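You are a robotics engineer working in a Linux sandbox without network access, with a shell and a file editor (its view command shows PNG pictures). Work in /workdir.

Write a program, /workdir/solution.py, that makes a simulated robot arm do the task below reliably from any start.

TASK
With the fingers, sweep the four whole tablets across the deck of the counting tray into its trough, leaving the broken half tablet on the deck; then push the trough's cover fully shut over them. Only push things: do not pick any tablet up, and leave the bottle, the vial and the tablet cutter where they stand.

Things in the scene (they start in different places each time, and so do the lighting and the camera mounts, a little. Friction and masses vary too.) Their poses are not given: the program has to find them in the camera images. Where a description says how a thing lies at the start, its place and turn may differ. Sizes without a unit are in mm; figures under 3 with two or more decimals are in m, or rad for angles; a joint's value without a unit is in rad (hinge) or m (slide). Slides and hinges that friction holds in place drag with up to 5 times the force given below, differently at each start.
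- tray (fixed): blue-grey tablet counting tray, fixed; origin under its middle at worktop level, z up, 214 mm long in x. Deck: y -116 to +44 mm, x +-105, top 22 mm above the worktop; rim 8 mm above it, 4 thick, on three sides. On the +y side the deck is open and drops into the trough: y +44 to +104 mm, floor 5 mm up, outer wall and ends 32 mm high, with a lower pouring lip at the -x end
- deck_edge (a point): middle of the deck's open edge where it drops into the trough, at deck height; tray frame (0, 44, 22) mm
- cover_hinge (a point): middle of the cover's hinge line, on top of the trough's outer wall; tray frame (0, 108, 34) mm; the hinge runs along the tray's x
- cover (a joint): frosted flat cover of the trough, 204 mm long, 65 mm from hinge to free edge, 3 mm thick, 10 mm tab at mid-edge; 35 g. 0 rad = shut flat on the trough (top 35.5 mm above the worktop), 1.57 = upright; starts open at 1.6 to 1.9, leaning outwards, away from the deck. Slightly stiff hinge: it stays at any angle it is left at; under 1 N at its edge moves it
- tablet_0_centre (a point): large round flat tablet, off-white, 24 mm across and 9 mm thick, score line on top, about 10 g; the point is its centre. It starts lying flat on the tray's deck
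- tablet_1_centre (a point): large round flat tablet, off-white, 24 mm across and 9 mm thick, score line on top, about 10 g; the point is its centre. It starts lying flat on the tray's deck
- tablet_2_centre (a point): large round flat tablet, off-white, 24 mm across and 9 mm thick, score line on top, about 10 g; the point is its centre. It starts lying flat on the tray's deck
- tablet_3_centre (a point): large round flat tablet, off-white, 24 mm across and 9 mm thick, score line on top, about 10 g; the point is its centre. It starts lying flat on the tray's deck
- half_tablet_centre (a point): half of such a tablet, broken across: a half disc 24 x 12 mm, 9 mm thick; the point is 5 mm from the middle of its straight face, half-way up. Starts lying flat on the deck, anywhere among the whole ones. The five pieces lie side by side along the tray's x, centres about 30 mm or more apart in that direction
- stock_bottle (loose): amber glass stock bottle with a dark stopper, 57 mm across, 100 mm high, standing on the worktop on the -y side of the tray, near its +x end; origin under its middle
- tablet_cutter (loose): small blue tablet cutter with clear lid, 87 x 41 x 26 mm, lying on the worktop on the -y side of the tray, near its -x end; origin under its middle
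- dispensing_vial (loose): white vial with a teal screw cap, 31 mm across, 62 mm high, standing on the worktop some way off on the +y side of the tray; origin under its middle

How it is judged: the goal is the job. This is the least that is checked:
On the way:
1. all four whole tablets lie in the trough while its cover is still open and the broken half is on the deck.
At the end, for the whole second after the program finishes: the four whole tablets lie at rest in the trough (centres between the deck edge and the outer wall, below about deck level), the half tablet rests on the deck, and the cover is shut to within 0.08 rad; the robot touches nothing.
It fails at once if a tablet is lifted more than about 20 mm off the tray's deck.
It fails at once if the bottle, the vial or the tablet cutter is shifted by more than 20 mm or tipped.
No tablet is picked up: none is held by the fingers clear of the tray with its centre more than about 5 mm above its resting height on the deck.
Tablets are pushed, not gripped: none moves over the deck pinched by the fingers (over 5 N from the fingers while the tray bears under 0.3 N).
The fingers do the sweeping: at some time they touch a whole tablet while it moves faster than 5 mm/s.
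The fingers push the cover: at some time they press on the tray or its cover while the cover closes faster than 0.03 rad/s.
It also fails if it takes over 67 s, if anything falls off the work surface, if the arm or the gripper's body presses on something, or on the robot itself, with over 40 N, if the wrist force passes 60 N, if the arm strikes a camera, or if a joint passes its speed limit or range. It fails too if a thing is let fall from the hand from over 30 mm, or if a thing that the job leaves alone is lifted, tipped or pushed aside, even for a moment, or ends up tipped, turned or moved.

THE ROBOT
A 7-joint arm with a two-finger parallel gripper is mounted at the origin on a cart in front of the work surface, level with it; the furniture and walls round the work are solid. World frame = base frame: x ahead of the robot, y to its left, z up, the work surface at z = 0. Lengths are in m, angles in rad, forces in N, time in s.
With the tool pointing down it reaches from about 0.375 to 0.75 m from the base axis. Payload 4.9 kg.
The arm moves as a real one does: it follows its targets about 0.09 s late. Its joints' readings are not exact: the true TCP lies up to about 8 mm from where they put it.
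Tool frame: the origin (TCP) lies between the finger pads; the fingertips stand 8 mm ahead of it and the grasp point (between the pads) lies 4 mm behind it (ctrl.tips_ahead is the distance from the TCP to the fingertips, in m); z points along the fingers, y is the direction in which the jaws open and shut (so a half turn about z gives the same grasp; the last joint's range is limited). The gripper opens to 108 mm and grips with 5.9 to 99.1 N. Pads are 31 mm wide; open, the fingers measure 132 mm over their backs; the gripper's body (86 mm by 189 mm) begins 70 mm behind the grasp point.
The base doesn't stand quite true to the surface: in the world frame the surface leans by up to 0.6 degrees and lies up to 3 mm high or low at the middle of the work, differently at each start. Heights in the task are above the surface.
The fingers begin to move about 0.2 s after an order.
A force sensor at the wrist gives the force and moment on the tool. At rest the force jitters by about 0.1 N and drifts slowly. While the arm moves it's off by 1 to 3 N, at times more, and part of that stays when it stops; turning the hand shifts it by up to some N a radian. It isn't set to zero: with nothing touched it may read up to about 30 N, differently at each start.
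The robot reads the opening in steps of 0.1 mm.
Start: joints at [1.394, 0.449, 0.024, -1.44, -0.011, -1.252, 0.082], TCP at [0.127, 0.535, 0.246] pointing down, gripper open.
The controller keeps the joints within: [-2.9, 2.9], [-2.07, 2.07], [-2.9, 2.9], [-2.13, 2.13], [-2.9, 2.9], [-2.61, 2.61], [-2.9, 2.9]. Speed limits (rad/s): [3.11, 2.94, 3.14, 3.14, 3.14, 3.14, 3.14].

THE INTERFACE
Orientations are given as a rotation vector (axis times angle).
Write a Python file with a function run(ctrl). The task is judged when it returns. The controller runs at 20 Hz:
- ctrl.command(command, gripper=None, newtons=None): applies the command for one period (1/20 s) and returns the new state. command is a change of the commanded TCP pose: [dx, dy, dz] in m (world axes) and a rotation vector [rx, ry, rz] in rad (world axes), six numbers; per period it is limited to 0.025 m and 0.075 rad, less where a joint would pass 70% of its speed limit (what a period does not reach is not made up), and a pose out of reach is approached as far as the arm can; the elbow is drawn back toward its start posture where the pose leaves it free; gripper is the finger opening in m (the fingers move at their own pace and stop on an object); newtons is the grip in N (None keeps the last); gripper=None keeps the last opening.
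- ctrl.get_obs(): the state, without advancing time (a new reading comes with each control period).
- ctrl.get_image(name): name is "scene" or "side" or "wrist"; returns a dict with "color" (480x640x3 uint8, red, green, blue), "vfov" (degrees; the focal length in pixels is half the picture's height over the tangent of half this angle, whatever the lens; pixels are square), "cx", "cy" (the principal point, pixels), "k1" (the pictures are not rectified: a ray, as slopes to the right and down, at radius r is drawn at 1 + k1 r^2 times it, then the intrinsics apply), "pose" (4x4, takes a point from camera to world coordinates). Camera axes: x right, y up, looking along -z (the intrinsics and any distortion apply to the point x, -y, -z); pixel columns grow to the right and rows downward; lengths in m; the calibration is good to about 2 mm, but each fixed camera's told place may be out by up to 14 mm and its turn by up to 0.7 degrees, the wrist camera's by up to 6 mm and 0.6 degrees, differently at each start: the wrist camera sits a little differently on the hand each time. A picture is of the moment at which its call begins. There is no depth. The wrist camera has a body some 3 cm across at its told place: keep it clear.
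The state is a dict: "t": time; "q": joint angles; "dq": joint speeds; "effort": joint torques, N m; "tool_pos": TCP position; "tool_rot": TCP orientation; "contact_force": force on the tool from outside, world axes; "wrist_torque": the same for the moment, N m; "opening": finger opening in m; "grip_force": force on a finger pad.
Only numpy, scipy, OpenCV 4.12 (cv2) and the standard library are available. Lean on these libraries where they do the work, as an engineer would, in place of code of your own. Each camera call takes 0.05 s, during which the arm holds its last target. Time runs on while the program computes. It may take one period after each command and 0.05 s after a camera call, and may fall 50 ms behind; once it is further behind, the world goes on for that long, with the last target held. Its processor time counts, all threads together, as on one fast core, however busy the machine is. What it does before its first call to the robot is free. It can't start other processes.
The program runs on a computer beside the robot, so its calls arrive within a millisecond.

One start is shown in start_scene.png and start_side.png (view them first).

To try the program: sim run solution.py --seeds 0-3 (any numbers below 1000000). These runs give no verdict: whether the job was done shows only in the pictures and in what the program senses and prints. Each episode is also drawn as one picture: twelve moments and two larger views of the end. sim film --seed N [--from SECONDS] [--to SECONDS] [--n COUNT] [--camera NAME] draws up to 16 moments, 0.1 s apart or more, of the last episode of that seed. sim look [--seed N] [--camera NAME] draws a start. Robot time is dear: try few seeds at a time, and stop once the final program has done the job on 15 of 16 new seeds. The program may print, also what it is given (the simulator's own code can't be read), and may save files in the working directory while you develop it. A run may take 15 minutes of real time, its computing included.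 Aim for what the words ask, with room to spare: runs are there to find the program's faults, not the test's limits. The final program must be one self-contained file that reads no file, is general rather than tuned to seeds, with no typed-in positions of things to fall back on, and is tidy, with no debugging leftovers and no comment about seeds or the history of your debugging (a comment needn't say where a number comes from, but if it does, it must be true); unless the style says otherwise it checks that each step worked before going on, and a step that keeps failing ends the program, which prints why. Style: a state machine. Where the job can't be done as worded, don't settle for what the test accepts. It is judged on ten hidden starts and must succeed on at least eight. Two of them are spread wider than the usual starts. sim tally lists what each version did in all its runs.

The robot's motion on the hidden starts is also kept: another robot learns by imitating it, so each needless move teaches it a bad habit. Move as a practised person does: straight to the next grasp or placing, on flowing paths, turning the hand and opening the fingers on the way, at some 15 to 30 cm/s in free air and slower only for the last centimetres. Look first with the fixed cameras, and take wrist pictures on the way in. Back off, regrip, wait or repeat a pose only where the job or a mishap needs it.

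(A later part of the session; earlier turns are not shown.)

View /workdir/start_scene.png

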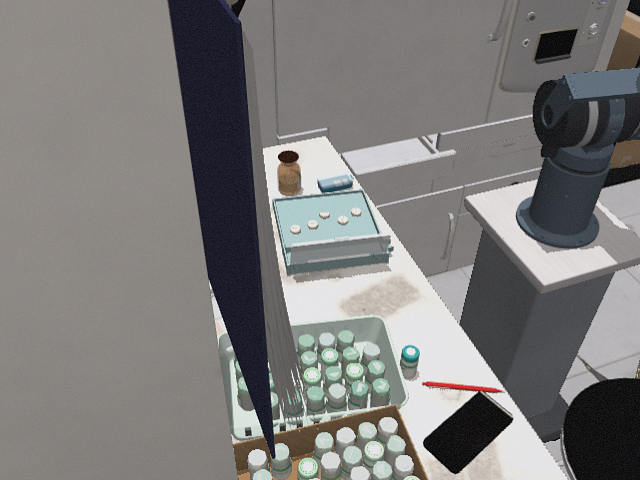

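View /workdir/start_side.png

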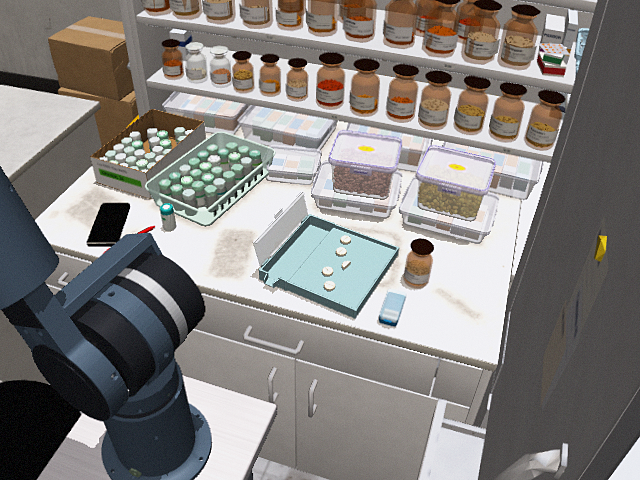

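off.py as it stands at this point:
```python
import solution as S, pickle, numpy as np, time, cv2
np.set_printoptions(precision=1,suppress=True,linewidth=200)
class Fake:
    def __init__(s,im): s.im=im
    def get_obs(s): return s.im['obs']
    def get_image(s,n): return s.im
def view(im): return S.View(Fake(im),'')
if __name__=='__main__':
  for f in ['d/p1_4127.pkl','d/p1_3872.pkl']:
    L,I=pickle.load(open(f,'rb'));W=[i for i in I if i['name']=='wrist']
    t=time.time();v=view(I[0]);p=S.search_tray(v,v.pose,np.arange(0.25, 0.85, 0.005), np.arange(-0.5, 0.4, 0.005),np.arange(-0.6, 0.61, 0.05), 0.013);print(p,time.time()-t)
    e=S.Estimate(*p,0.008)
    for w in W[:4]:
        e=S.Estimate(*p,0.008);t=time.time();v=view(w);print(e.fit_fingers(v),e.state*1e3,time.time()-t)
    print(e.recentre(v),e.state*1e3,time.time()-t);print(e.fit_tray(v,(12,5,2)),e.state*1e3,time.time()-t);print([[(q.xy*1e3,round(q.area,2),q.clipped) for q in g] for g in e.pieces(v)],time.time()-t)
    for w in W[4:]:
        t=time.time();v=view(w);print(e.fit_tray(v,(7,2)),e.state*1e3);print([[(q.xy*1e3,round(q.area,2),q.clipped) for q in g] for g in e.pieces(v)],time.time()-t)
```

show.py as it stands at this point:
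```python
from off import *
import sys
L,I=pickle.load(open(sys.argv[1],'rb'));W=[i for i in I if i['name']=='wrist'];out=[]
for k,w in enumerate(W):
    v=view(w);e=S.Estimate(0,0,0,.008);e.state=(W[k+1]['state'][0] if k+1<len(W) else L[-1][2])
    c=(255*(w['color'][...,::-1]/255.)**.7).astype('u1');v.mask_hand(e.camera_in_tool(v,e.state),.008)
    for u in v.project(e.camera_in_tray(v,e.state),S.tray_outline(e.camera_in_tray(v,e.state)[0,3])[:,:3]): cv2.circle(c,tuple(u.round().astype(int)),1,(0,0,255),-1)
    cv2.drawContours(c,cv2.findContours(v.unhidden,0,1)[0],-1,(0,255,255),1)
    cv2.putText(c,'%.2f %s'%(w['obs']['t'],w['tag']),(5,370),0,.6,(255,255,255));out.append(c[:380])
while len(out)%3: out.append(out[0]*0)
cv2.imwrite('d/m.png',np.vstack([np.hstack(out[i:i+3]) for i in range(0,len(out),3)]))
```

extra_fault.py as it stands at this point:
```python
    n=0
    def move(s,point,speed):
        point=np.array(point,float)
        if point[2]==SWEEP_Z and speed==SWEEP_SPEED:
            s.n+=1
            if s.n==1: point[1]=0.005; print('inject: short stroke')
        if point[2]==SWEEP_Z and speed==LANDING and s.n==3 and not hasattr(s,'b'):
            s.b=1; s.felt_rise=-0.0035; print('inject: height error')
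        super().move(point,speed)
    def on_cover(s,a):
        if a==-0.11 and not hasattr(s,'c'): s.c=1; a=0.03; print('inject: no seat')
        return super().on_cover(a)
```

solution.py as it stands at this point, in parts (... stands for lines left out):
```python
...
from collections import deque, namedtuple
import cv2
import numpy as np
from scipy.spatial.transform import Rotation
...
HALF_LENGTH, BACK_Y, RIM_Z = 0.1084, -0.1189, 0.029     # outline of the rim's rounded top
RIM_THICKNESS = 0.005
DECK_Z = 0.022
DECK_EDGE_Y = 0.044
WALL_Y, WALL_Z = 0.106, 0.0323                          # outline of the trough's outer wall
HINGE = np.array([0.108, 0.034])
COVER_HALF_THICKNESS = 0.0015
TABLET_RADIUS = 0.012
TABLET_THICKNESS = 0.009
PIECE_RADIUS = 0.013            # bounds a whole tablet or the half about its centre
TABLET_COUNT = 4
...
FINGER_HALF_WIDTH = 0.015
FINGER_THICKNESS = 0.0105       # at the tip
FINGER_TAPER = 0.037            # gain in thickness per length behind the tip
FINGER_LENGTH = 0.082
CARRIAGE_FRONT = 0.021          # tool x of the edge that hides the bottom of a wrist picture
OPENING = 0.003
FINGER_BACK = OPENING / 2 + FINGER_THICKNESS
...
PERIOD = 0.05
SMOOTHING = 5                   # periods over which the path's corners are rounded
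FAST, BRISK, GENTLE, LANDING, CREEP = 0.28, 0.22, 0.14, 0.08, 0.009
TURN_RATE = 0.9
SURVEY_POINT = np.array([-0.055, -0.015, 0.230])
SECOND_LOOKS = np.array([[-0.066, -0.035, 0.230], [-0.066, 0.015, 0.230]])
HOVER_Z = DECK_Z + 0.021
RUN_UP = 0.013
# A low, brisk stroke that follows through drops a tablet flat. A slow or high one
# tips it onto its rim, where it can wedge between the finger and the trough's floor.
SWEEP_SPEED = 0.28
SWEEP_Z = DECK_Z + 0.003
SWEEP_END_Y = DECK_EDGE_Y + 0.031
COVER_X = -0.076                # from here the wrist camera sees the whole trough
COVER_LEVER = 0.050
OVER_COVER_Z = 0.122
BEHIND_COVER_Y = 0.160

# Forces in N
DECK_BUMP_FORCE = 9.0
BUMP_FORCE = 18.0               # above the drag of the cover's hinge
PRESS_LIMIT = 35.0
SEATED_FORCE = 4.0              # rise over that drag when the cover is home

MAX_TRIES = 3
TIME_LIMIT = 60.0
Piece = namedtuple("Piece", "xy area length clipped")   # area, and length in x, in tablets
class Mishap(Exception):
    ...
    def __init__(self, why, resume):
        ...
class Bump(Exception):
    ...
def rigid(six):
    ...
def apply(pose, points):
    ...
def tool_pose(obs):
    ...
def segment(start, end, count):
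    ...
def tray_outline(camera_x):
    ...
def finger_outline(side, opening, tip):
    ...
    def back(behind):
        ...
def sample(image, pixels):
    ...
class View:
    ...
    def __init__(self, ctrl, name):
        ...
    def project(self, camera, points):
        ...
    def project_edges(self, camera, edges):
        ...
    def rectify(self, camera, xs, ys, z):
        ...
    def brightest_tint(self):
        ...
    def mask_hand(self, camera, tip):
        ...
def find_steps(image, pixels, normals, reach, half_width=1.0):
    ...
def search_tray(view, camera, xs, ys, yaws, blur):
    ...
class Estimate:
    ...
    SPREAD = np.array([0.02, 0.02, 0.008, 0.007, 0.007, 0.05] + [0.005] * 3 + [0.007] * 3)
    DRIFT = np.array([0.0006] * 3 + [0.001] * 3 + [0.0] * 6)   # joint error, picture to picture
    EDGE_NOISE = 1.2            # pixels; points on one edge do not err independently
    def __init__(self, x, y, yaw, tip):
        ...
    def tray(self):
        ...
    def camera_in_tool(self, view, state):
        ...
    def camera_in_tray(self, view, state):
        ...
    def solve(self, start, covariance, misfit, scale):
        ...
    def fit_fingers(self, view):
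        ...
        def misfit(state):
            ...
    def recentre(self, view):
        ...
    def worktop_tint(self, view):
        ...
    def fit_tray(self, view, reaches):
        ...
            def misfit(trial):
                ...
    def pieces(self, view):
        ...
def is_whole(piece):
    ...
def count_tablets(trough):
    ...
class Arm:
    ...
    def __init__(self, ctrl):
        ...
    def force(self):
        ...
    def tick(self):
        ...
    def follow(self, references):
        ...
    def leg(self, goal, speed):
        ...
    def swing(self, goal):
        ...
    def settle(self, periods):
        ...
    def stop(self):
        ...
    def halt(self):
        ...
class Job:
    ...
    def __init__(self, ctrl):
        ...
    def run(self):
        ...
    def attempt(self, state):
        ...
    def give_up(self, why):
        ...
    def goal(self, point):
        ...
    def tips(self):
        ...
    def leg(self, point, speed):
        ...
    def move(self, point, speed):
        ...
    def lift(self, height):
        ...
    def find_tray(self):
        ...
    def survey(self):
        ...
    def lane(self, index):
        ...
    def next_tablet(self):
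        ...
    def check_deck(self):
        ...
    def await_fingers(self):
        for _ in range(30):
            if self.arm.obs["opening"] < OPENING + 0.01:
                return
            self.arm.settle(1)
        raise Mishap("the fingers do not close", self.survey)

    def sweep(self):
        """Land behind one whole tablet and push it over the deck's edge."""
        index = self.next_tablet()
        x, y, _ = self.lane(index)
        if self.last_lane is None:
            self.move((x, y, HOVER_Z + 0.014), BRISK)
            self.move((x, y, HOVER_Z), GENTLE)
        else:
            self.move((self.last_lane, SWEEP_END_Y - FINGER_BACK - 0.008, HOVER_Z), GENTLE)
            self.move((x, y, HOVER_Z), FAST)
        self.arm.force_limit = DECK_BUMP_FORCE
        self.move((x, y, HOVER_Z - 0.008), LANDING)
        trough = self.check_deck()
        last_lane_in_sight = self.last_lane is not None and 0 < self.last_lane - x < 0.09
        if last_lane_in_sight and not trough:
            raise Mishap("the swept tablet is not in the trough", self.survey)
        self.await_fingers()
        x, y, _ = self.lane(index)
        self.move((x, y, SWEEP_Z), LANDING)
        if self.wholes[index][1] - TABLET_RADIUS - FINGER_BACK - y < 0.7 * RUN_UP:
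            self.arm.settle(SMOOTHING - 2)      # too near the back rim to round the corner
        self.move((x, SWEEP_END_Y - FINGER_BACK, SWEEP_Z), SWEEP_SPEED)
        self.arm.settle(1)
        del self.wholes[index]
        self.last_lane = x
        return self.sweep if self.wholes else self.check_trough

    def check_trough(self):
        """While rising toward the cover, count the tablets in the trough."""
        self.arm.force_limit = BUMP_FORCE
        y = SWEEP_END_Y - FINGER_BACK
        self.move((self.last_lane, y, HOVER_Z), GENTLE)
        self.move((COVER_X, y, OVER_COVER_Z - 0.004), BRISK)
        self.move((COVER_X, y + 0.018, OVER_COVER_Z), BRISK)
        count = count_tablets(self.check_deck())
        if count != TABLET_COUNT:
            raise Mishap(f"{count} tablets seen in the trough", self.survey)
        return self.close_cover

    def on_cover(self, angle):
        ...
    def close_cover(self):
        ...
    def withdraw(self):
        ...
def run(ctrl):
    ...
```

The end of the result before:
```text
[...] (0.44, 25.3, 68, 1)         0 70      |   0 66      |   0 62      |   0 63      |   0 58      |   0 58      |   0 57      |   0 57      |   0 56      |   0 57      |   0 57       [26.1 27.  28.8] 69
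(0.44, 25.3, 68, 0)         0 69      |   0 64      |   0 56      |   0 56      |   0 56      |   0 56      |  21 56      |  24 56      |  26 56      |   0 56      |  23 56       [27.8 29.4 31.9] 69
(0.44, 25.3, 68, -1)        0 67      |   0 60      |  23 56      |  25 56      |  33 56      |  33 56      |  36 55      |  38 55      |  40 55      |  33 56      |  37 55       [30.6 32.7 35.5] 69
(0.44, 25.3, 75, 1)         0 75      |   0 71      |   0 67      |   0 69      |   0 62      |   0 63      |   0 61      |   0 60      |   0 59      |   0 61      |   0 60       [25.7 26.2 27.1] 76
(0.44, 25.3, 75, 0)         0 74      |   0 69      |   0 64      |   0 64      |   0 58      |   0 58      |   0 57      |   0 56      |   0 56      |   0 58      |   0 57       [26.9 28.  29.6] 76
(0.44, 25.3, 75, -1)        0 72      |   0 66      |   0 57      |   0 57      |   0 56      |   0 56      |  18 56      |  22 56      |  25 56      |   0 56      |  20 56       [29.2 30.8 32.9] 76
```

```bash
cd /workdir; python3 - <<'E'
s=open('solution.py').read()
def rep(a,b):
    global s
    assert s.count(a)==1,a
    s=s.replace(a,b)
rep("""        self.move((x, SWEEP_END_Y - FINGER_BACK, SWEEP_Z), SWEEP_SPEED)
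        self.arm.settle(1)
""","""        self.stroke(x)
""")
rep("""            self.move((self.last_lane, SWEEP_END_Y - FINGER_BACK - 0.008, HOVER_Z), GENTLE)
""","")
rep("""        self.move((self.last_lane, y, HOVER_Z), GENTLE)
""","")
rep('''    def sweep(self):''','''    def stroke(self, x):
        """Sweep along a lane, lifting to the hover height in the follow-through."""
        push = self.leg((x, SWEEP_END_Y - FINGER_BACK, SWEEP_Z), SWEEP_SPEED)
        path = np.vstack([push, [push[-1]] * (len(FOLLOW_THROUGH) - 1)])
        path[-len(FOLLOW_THROUGH):, 2] += (HOVER_Z - SWEEP_Z) * np.array(FOLLOW_THROUGH)
        self.arm.follow(path)

    def sweep(self):''')
rep("SWEEP_SPEED = 0.28\n","SWEEP_SPEED = 0.30\nFOLLOW_THROUGH = (0.2, 0.6, 1.0, 1.0)   # share of the lift, by period from the push's last\n")
open('solution.py','w').write(s)
E
cat > extra_var.py <<'E'
    n=0
    def stroke(s,x):
        global FOLLOW_THROUGH
        FOLLOW_THROUGH=[(0.4,0.8,1,1),(0.2,0.6,1,1),(0,0.5,1,1),(0,0.33,0.66,1)][s.n%4]; s.n+=1
        s.arm.force_limit=25; super().stroke(x)
E
cat > edge.py <<'E'
from off import *
import sys
L,I=pickle.load(open(sys.argv[1],'rb'));F=np.array([l[0]['contact_force'] for l in L]);P=np.array([S.apply(np.linalg.inv(S.rigid(l[2][:6])),l[0]['tool_pos']-[0,0,.008]) for l in L])*1e3
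for i in range(1,len(L)):
    if P[i-1,1]<25<=P[i,1] and P[i,2]<32: print([(round(P[j,1]+12),round(float(P[j,2]),1),round(float(F[j,2]-F[i-2,2]),1)) for j in range(i-1,i+5)])
E
. ./mk.sh; mk extra_var.py; sim run dev.py --seeds 25 | python3 ana.py; python3 edge.py d/r_406738.pkl; python3 show.py d/r_406738.pkl
```

View /workdir/d/m.png

```text
seed 25: ran (13.8 s)
  peaks (forces smoothed over 0.04 s; joint_speed as a share of its limit): {'wrist_N': 9.81, 'joint_speed': 0.22}
    Done: four tablets in the trough, the half on the deck, the cover shut.
1 run
25 T 12.5 tray [ 513.2 -202.3    1.7  -44.4] side err [11.8 12.3 -5.6] mount [1.8 4.5 0.1] fit [0.92, 0.48, 0.53, 0.38, 0.4, 0.59] z [1.9 1.5 1.5 1.6 1.7 1.7]
   minz 23.4 edge z 24.1-27.0 F sweep 6.1 stalls 0 seat z 35.1 Fz [0.7 0.8 0.8 0.9 0.8 0.8 0.7 7.5] pk 11.8
   first [(-75, -33, 0.9), (-38, -32, 0.91), (-1, 0, 0.92), (37, 0, 0.95), (71, -37, 0.47)] 
   last [(71, -37, 0.48)] [(-69, 74, 0.33), (-36, 74, 0.44), (0, 74, 0.46), (34, 58, 0.85)] half moved [0.8, 0.7, 0.5]
[(36, 25.1, 0.2), (50, 27.0, -0.2), (62, 29.9, 0.8), (70, 33.6, 0.3), (74, 37.6, -0.0), (73, 41.0, 0.9)]
[(22, 23.5, -0.3), (37, 24.1, -1.6), (51, 25.5, -1.1), (62, 28.0, 0.8), (71, 31.4, 0.1), (75, 35.3, -0.3)]
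[(37, 24.5, -0.3), (51, 25.3, -0.1), (62, 27.3, 4.1), (71, 30.5, 0.5), (75, 34.3, 1.2), (74, 38.1, 1.5)]
[(36, 24.5, -0.1), (50, 25.1, -1.4), (62, 26.6, 6.3), (70, 29.3, -0.5), (76, 33.3, -0.9), (78, 39.3, -1.5)]
```

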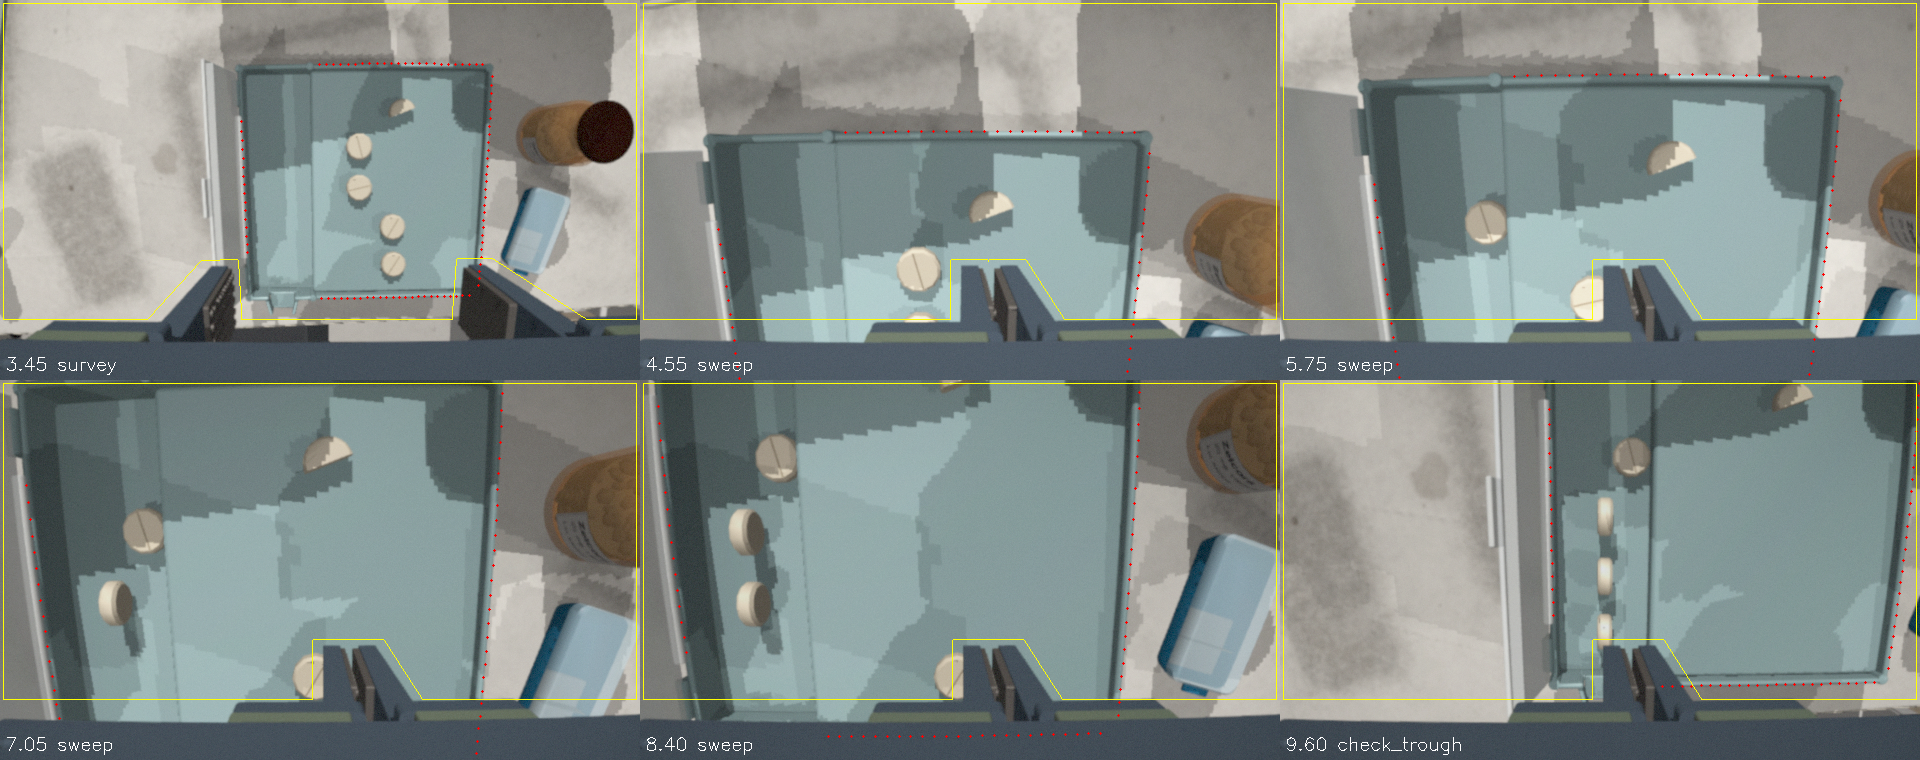

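```bash
cd /workdir; python3 - <<'E'
s=open('solution.py').read()
def rep(a,b):
    global s
    assert s.count(a)==1,a
    s=s.replace(a,b)
rep("(0.2, 0.6, 1.0, 1.0)","(0.4, 0.8, 1.0, 1.0)")
rep("SWEEP_Z = DECK_Z + 0.003\n","SWEEP_Z = DECK_Z + 0.0035\n")
rep("DECK_BUMP_FORCE = 9.0","DECK_BUMP_FORCE = 11.0")
rep("""# A low, brisk stroke that follows through drops a tablet flat. A slow or high one
# tips it onto its rim, where it can wedge between the finger and the trough's floor.
""","""# A brisk stroke that rises as it passes the deck's edge drops a tablet flat. A slow or
# level one can wedge the tipping tablet between the finger and the trough's floor.
""")
open('solution.py','w').write(s)
E
cat > extra_fault.py <<'E'
    n=0
    def stroke(s,x):
        s.n+=1
        if s.n==1:
            print('inject: short stroke'); s.move((x,-0.012,SWEEP_Z),0.1); s.arm.settle(3); s.move((x,-0.012,HOVER_Z),0.1)
        else: super().stroke(x)
    def move(s,point,speed):
        if point[2]==SWEEP_Z and speed==LANDING and s.n==3 and not hasattr(s,'b'):
            s.b=1; s.felt_rise=-0.004; print('inject: height error')
        super().move(point,speed)
    def on_cover(s,a):
        if a==-0.11 and not hasattr(s,'c'): s.c=1; a=0.03; print('inject: no seat')
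        return super().on_cover(a)
E
. ./mk.sh; mk extra_fault.py; sim run dev.py --seeds 25 | python3 ana.py; python3 edge.py d/r_406738.pkl; python3 show.py d/r_406738.pkl
```

View /workdir/d/m.png

```text
seed 25: ran (22.0 s)
  peaks (forces smoothed over 0.04 s; joint_speed as a share of its limit): {'wrist_N': 25.62, 'joint_speed': 0.22}
    inject: short stroke
    sweep: a piece lies on the deck where none should; trying again
    inject: height error
    sweep: the hand met something 26 mm above the worktop; trying again
    inject: no seat
    close_cover: the fingers did not feel the cover seat; trying again
    Done: four tablets in the trough, the half on the deck, the cover shut.
1 run
25 T 20.7 tray [ 513.2 -202.4    1.6  -44.6] side err [11.8 12.4 -5.4] mount [1.8 4.5 0.1] fit [0.92, 0.48, 0.5, 0.86, 0.48, 0.53, 0.38, 0.87, 0.42, 0.4, 0.6] z [1.9 1.5 1.5 1.3 1.3 1.4 1.5 1.7 1.5 1.6 1.6]
   minz 21.9 edge z 24.6-27.2 F sweep 45.4 stalls 0 seat z 35.0 Fz [ 0.4  0.6  0.4  0.5  0.4  0.6  2.4 10.5] pk 34.3
   first [(-75, -33, 0.9), (-38, -32, 0.91), (-1, 0, 0.92), (37, 0, 0.95), (71, -37, 0.47)] 
   last [(71, -37, 0.47)] [(-69, 71, 0.3), (-37, 58, 0.89), (-1, 58, 0.87), (34, 58, 0.84)] half moved [0.8, 0.7, 0.2, 0.8, 0.7, 0.5, 0.4, 0.6]
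[(35, 25.2, -1.8), (49, 27.0, -1.8), (61, 30.0, -0.8), (70, 33.8, -0.2), (74, 37.7, 0.5), (74, 41.0, 0.7)]
[(37, 24.6, 0.0), (51, 26.5, 0.6), (62, 29.4, -0.3), (71, 33.0, 0.5), (75, 36.9, 0.7), (74, 40.3, 1.6)]
[(31, 25.3, 0.0), (47, 27.2, 0.1), (59, 30.1, -0.3), (69, 33.7, 0.3), (74, 37.5, 0.5), (73, 40.7, 0.8)]
[(36, 25.4, -1.0), (50, 27.0, -1.5), (62, 29.8, -1.1), (70, 33.3, -1.2), (76, 37.8, -0.7), (78, 43.2, -1.2)]
```

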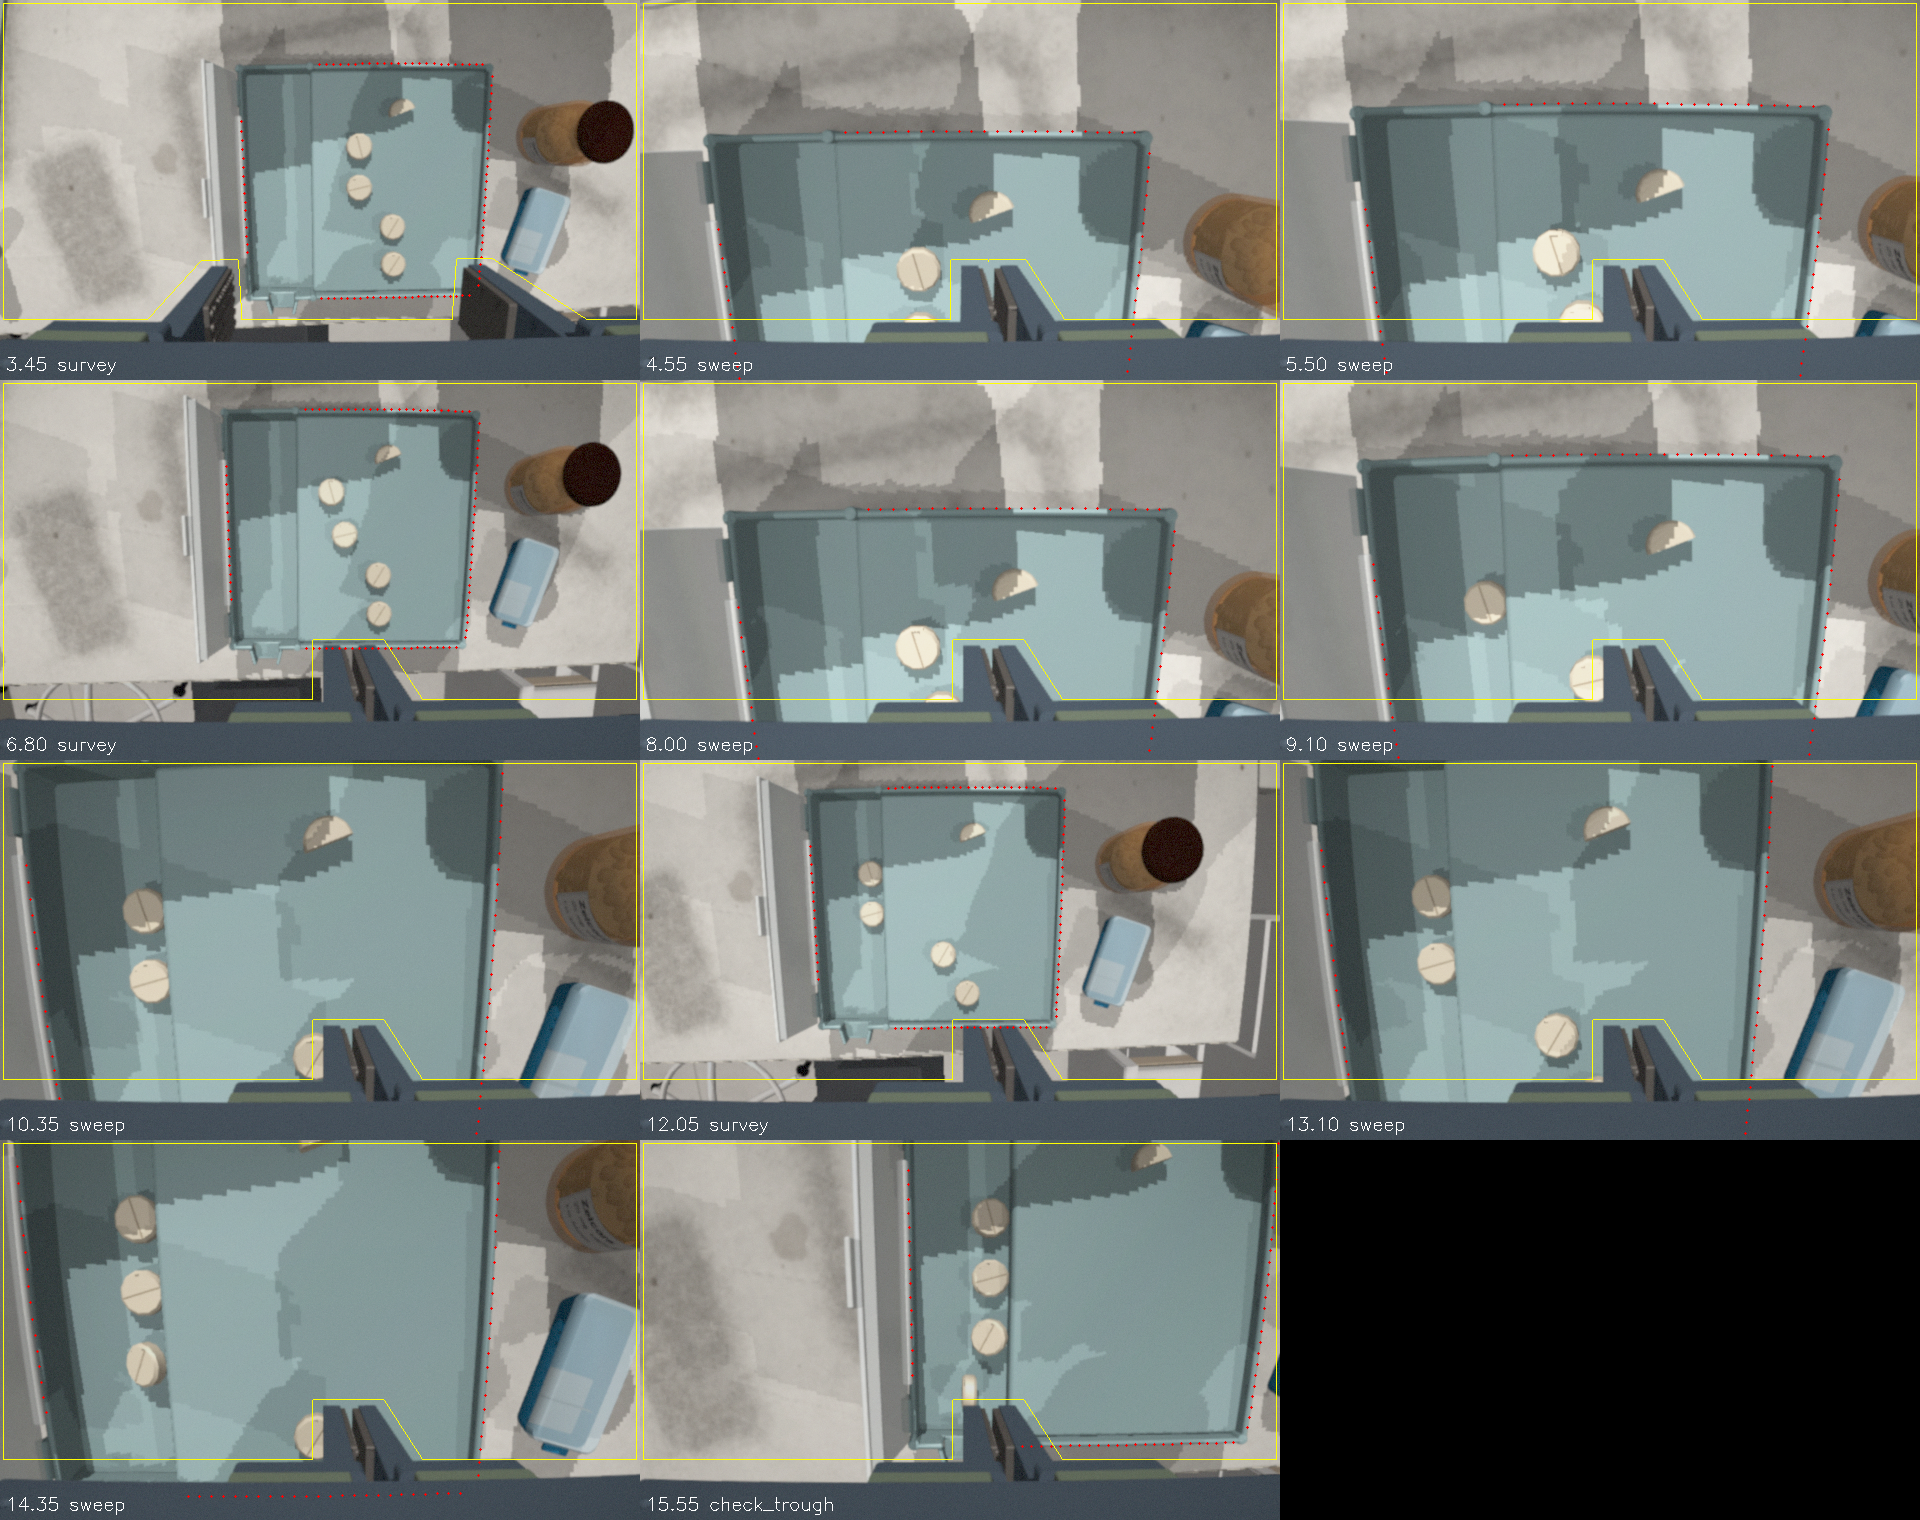

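```bash
cd /workdir; sed -n 1,75p solution.py; echo ...; sed -n '/^class Job/,$p' solution.py; python3 -m pyflakes solution.py 2>&1 | head; awk 'length>100' solution.py
```

```text
"""Sweep the whole tablets into the counting tray's trough and shut its cover.

A fixed camera finds the tray roughly. Wrist pictures then fit the tray's outline and
the fingertips together, which takes the camera-mount and joint errors out of the
finger-to-tablet distance. The hand points down with the jaws along the tray's y, so
the broad back of one finger sweeps each tablet and the back of the other shuts the
cover, while the narrow side of the gripper's body faces whatever is behind the tray.

Lengths are in m. Unless a name says otherwise, points are in the tray's frame.
"""
from collections import deque, namedtuple

import cv2
import numpy as np
from scipy.spatial.transform import Rotation

cv2.setNumThreads(1)

# Tray, cover and tablets
HALF_LENGTH, BACK_Y, RIM_Z = 0.1084, -0.1189, 0.029     # outline of the rim's rounded top
RIM_THICKNESS = 0.005
DECK_Z = 0.022
DECK_EDGE_Y = 0.044
WALL_Y, WALL_Z = 0.106, 0.0323                          # outline of the trough's outer wall
HINGE = np.array([0.108, 0.034])
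COVER_HALF_THICKNESS = 0.0015
TABLET_RADIUS = 0.012
TABLET_THICKNESS = 0.009
PIECE_RADIUS = 0.013            # bounds a whole tablet or the half about its centre
TABLET_COUNT = 4

# Hand
FINGER_HALF_WIDTH = 0.015
FINGER_THICKNESS = 0.0105       # at the tip
FINGER_TAPER = 0.037            # gain in thickness per length behind the tip
FINGER_LENGTH = 0.082
CARRIAGE_FRONT = 0.021          # tool x of the edge that hides the bottom of a wrist picture
OPENING = 0.003
FINGER_BACK = OPENING / 2 + FINGER_THICKNESS

# Motion; heights are those of the fingertips
PERIOD = 0.05
SMOOTHING = 5                   # periods over which the path's corners are rounded
FAST, BRISK, GENTLE, LANDING, CREEP = 0.28, 0.22, 0.14, 0.08, 0.009
TURN_RATE = 0.9
SURVEY_POINT = np.array([-0.055, -0.015, 0.230])
SECOND_LOOKS = np.array([[-0.066, -0.035, 0.230], [-0.066, 0.015, 0.230]])
HOVER_Z = DECK_Z + 0.021
RUN_UP = 0.013
# A brisk stroke that rises as it passes the deck's edge drops a tablet flat. A slow or
# level one can wedge the tipping tablet between the finger and the trough's floor.
SWEEP_SPEED = 0.30
FOLLOW_THROUGH = (0.4, 0.8, 1.0, 1.0)   # share of the lift, by period from the push's last
SWEEP_Z = DECK_Z + 0.0035
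SWEEP_END_Y = DECK_EDGE_Y + 0.031
COVER_X = -0.076                # from here the wrist camera sees the whole trough
COVER_LEVER = 0.050
OVER_COVER_Z = 0.122
BEHIND_COVER_Y = 0.160

# Forces in N
DECK_BUMP_FORCE = 11.0
BUMP_FORCE = 18.0               # above the drag of the cover's hinge
PRESS_LIMIT = 35.0
SEATED_FORCE = 4.0              # rise over that drag when the cover is home

MAX_TRIES = 3
TIME_LIMIT = 60.0

Piece = namedtuple("Piece", "xy area length clipped")   # area, and length in x, in tablets


class Mishap(Exception):
    """A step did not work; the job goes on from the named state."""

...
class Job:
    """The state machine: each state is a method that returns the next one."""

    def __init__(self, ctrl):
        self.ctrl = ctrl
        self.arm = Arm(ctrl)
        self.estimate = None
        self.calibrated = False
        self.surveys = 0
        self.felt_rise = 0.0        # how much higher the deck was felt than seen
        self.wholes, self.half = [], None
        self.last_lane = None

    def run(self):
        state, mishaps = self.find_tray, {}
        while state is not None:
            if self.ctrl.get_obs()["t"] > TIME_LIMIT:
                return self.give_up("out of time")
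            try:
                state = self.attempt(state)
            except Mishap as mishap:
                name = state.__name__
                mishaps[name] = mishaps.get(name, 0) + 1
                if mishaps[name] >= MAX_TRIES:
                    return self.give_up(f"{name} keeps failing: {mishap}")
                print(f"{name}: {mishap}; trying again")
                state = mishap.resume
        print("Done: four tablets in the trough, the half on the deck, the cover shut.")

    def attempt(self, state):
        try:
            return state()
        except Bump:
            _, y, height = self.tips()
            self.arm.halt()
            self.lift(height + 0.02)
            if DECK_Z < height < SWEEP_Z + 0.003 and y + FINGER_BACK < DECK_EDGE_Y:
                self.felt_rise += height - DECK_Z
            raise Mishap(f"the hand met something {1000 * height:.0f} mm above the worktop",
                         state if state == self.close_cover else self.survey) from None

    def give_up(self, why):
        print("Stopped:", why)
        if self.estimate is not None:
            self.lift(OVER_COVER_Z)
        self.arm.stop()

    # Moves of the point midway between the fingertips, in the tray's frame

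    def goal(self, point):
        tcp = apply(self.estimate.tray, point) + [0, 0, self.ctrl.tips_ahead + self.felt_rise]
        return np.r_[tcp, self.estimate.state[5]]

    def tips(self):
        world = self.arm.obs["tool_pos"] - np.array([0, 0, self.ctrl.tips_ahead + self.felt_rise])
        return apply(np.linalg.inv(self.estimate.tray), world)

    def leg(self, point, speed):
        return self.arm.leg(self.goal(point), speed)

    def move(self, point, speed):
        self.arm.follow(self.leg(point, speed))

    def lift(self, height):
        """Rise straight up to at least height, whatever the force."""
        self.arm.force_limit = np.inf
        rise = max(0.0, height - self.tips()[2])
        self.arm.follow(self.arm.leg(self.arm.reference + [0, 0, rise, 0], BRISK))
        self.arm.force_limit = BUMP_FORCE

    # States

    def find_tray(self):
        """Find the tray within the arm's reach with a fixed camera."""
        xs, ys = np.arange(0.25, 0.85, 0.005), np.arange(-0.5, 0.4, 0.005)
        for name in ("side", "scene"):
            view = View(self.ctrl, name)
            place = search_tray(view, view.pose, xs, ys, np.arange(-0.6, 0.61, 0.05), 0.013)
            if place is not None:
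                self.estimate = Estimate(*place, self.ctrl.tips_ahead)
                return self.survey
        raise Mishap("the fixed cameras do not show the tray", self.find_tray)

    def survey(self):
        """Pass high over the tray; locate it, the fingers and all five pieces."""
        if self.tips()[2] < OVER_COVER_Z:
            self.lift(OVER_COVER_Z)
        if self.surveys == 0:
            self.arm.swing(self.goal(SURVEY_POINT))
        else:
            self.move(SECOND_LOOKS[self.surveys % 2], BRISK)
            self.arm.settle(SMOOTHING)
        self.surveys += 1
        view = View(self.ctrl, "wrist")
        self.calibrated = self.calibrated or self.estimate.fit_fingers(view)
        if not self.calibrated:
            raise Mishap("the fingers are not clear in the wrist picture", self.survey)
        if not self.estimate.recentre(view) or self.estimate.fit_tray(view, (12, 5, 2)) < 0.45:
            raise Mishap("the tray's outline is not clear in the wrist picture", self.survey)
        deck, trough = self.estimate.pieces(view)
        self.wholes = [piece.xy for piece in deck if is_whole(piece)]
        halves = [piece.xy for piece in deck if not is_whole(piece)]
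        if len(halves) != 1 or len(self.wholes) + count_tablets(trough) != TABLET_COUNT:
            raise Mishap(f"{len(self.wholes)} whole and {len(halves)} half tablets seen on the "
                         f"deck, {count_tablets(trough)} in the trough", self.survey)
        self.half, self.last_lane = halves[0], None
        self.arm.opening = OPENING
        return self.sweep if self.wholes else self.close_cover

    def lane(self, index):
        """Where the fingers land behind a tablet, and the room beside their lane."""
        x, y = self.wholes[index]
        start = max(y - TABLET_RADIUS - RUN_UP - FINGER_BACK,
                    BACK_Y + RIM_THICKNESS + FINGER_BACK + 0.004)
        offsets = np.linspace(-0.005, 0.005, 21)
        room = HALF_LENGTH - RIM_THICKNESS - FINGER_HALF_WIDTH - abs(x + offsets)
        for other in self.wholes[:index] + self.wholes[index + 1:] + [self.half]:
            if other[1] > start - FINGER_BACK - PIECE_RADIUS - 0.01:
                gap = abs(x + offsets - other[0]) - FINGER_HALF_WIDTH - PIECE_RADIUS
                room = np.minimum(room, gap)
        best = np.argmax(np.minimum(room, 0.009) - 0.1 * abs(offsets))
        return x + offsets[best], start, room[best]

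    def next_tablet(self):
        """Work toward the robot, leaving a tight lane until its neighbour has gone."""
        self.wholes.sort(key=lambda xy: -xy[0])
        rooms = [self.lane(index)[2] for index in range(len(self.wholes))]
        if max(rooms) < -0.001:
            raise Mishap("no tablet has a clear lane to the trough", self.survey)
        return int(np.argmax(np.minimum(rooms, 0.004)))

    def check_deck(self):
        """Check that only the expected pieces are on the deck; returns those in the trough."""
        view = View(self.ctrl, "wrist")
        self.estimate.fit_tray(view, (7, 2))
        deck, trough = self.estimate.pieces(view)
        for piece in deck:
            known = min(self.wholes + [self.half], key=lambda xy: np.linalg.norm(xy - piece.xy))
            if np.linalg.norm(known - piece.xy) > PIECE_RADIUS + 0.002:
                raise Mishap("a piece lies on the deck where none should", self.survey)
            if not piece.clipped:
                known[:] = piece.xy
        return trough

    def await_fingers(self):
        for _ in range(30):
            if self.arm.obs["opening"] < OPENING + 0.01:
                return
            self.arm.settle(1)
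        raise Mishap("the fingers do not close", self.survey)

    def stroke(self, x):
        """Sweep along a lane, lifting to the hover height in the follow-through."""
        push = self.leg((x, SWEEP_END_Y - FINGER_BACK, SWEEP_Z), SWEEP_SPEED)
        path = np.vstack([push, [push[-1]] * (len(FOLLOW_THROUGH) - 1)])
        path[-len(FOLLOW_THROUGH):, 2] += (HOVER_Z - SWEEP_Z) * np.array(FOLLOW_THROUGH)
        self.arm.follow(path)

    def sweep(self):
        """Land behind one whole tablet and push it over the deck's edge."""
        index = self.next_tablet()
        x, y, _ = self.lane(index)
        if self.last_lane is None:
            self.move((x, y, HOVER_Z + 0.014), BRISK)
            self.move((x, y, HOVER_Z), GENTLE)
        else:
            self.move((x, y, HOVER_Z), FAST)
        self.arm.force_limit = DECK_BUMP_FORCE
        self.move((x, y, HOVER_Z - 0.008), LANDING)
        trough = self.check_deck()
        last_lane_in_sight = self.last_lane is not None and 0 < self.last_lane - x < 0.09
        if last_lane_in_sight and not trough:
            raise Mishap("the swept tablet is not in the trough", self.survey)
        self.await_fingers()
        x, y, _ = self.lane(index)
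        self.move((x, y, SWEEP_Z), LANDING)
        if self.wholes[index][1] - TABLET_RADIUS - FINGER_BACK - y < 0.7 * RUN_UP:
            self.arm.settle(SMOOTHING - 2)      # too near the back rim to round the corner
        self.stroke(x)
        del self.wholes[index]
        self.last_lane = x
        return self.sweep if self.wholes else self.check_trough

    def check_trough(self):
        """While rising toward the cover, count the tablets in the trough."""
        self.arm.force_limit = BUMP_FORCE
        y = SWEEP_END_Y - FINGER_BACK
        self.move((COVER_X, y, OVER_COVER_Z - 0.004), BRISK)
        self.move((COVER_X, y + 0.018, OVER_COVER_Z), BRISK)
        count = count_tablets(self.check_deck())
        if count != TABLET_COUNT:
            raise Mishap(f"{count} tablets seen in the trough", self.survey)
        return self.close_cover

    def on_cover(self, angle):
        """Where the fingers are when their rear edge bears on the cover at this angle."""
        along = np.array([-np.cos(angle), np.sin(angle)])
        outward = np.array([np.sin(angle), np.cos(angle)])
        y, z = HINGE + COVER_LEVER * along + COVER_HALF_THICKNESS * outward
        return np.array([COVER_X, y + FINGER_BACK, z])

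    def close_cover(self):
        """Reach over the cover, draw it round its hinge and press it home."""
        upright = self.on_cover(np.pi / 2)
        if self.tips()[2] < upright[2]:
            self.lift(OVER_COVER_Z)
        self.move((COVER_X, BEHIND_COVER_Y, OVER_COVER_Z), BRISK)
        self.move((COVER_X, BEHIND_COVER_Y, upright[2] - 0.002), GENTLE)
        self.move(upright, GENTLE)
        for angle in np.linspace(np.pi / 2, 0.2, 13)[1:]:
            self.move(self.on_cover(angle), GENTLE)
        self.move(self.on_cover(0.045), 0.04)
        self.arm.force_limit = PRESS_LIMIT
        drag = []
        for reference in self.leg(self.on_cover(-0.11), CREEP):
            self.arm.follow([reference])
            drag.append(self.arm.obs["contact_force"][2])
            if len(drag) > 3 and drag[-1] > np.median(drag[:3]) + SEATED_FORCE:
                break
        else:
            raise Mishap("the fingers did not feel the cover seat", self.close_cover)
        gap = self.tips()[2] - self.on_cover(0.0)[2]
        self.arm.halt()
        if gap > 0.003:
            raise Mishap(f"the cover stops {1000 * gap:.0f} mm short of shut", self.close_cover)
        return self.withdraw

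    def withdraw(self):
        self.lift(HINGE[1] + 0.05)
        self.arm.stop()
        return None


def run(ctrl):
    Job(ctrl).run()
            return ((view.project(self.camera_in_tool(view, state), points) - found) * normals).sum(1)
```

```bash
cd /workdir; python3 - <<'E'
s=open('solution.py').read()
def rep(a,b):
    global s
    assert s.count(a)==1,a
    s=s.replace(a,b)
rep("""# A brisk stroke that rises as it passes the deck's edge drops a tablet flat. A slow or
# level one can wedge the tipping tablet between the finger and the trough's floor.
""","""# The stroke is brisk and rises as it passes the deck's edge: a slow or level one can
# wedge the tipping tablet between the finger and the trough's floor.
""")
rep("# from here the wrist camera sees the whole trough","# from here the wrist camera sees all four tablets")
rep("""            return ((view.project(self.camera_in_tool(view, state), points) - found) * normals).sum(1)
""","""            return ((view.project(self.camera_in_tool(view, state), points) - found)
                    * normals).sum(1)
""")
rep("Lengths are in m. Unless a name says otherwise, points are in the tray's frame.","Lengths are in m. The constants and the job's points are in the tray's frame.")
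rep("# Hand\n","# Hand, in the tool frame\n")
rep("The constants and the job's points are in the tray's frame.","Points are in the tray's frame unless stated otherwise.")
open('solution.py','w').write(s)
E
cat > sheet.sh <<'E'
#!/bin/bash
# wrist views just before and after the cover is shut, and side views at start and end
for s in "$@"; do
 a=$(sim film --seed $s --from 8.6 --to 10.1 --n 4 --camera wrist | grep -o '/workdir.*png'); cp $a d/f_$s.png
done
python3 - "$@" <<'P'
import sys,cv2,glob,os,numpy as np
rows=[]
for s in sys.argv[1:]:
    a=cv2.imread('d/f_%s.png'%s)[:225];f=cv2.imread(max(glob.glob('pics/film_*_%s.png'%s),key=os.path.getmtime))
    rows.append(np.hstack([a,cv2.resize(f[675:,:600],(300,225),interpolation=3),f[675+130:675+355,600+150:600+450]]))
cv2.imwrite('d/m.png',np.vstack(rows))
P
E
chmod +x sheet.sh; sim run solution.py --seeds 1000-1005 | grep -v -e drawn -e printed; ./sheet.sh $(seq 1000 1005)
```

View /workdir/d/m.png

```text
seed 1000: ran (12.8 s)
  peaks (forces smoothed over 0.04 s; joint_speed as a share of its limit): {'wrist_N': 14.55, 'joint_speed': 0.21}
    Done: four tablets in the trough, the half on the deck, the cover shut.
seed 1001: ran (13.4 s)
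  peaks (forces smoothed over 0.04 s; joint_speed as a share of its limit): {'wrist_N': 8.44, 'joint_speed': 0.23}
    Done: four tablets in the trough, the half on the deck, the cover shut.
seed 1002: ran (15.15 s)
  peaks (forces smoothed over 0.04 s; joint_speed as a share of its limit): {'wrist_N': 10.12, 'joint_speed': 0.22}
    sweep: the hand met something 25 mm above the worktop; trying again
    Done: four tablets in the trough, the half on the deck, the cover shut.
seed 1003: ran (14.0 s)
  peaks (forces smoothed over 0.04 s; joint_speed as a share of its limit): {'wrist_N': 13.42, 'joint_speed': 0.2}
    Done: four tablets in the trough, the half on the deck, the cover shut.
seed 1004: ran (13.1 s)
  peaks (forces smoothed over 0.04 s; joint_speed as a share of its limit): {'wrist_N': 14.09, 'joint_speed': 0.23}
    Done: four tablets in the trough, the half on the deck, the cover shut.
seed 1005: ran (16.85 s)
  peaks (forces smoothed over 0.04 s; joint_speed as a share of its limit): {'wrist_N': 11.75, 'joint_speed': 0.2}
    sweep: the hand met something 24 mm above the worktop; trying again
    Done: four tablets in the trough, the half on the deck, the cover shut.
6 run
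```

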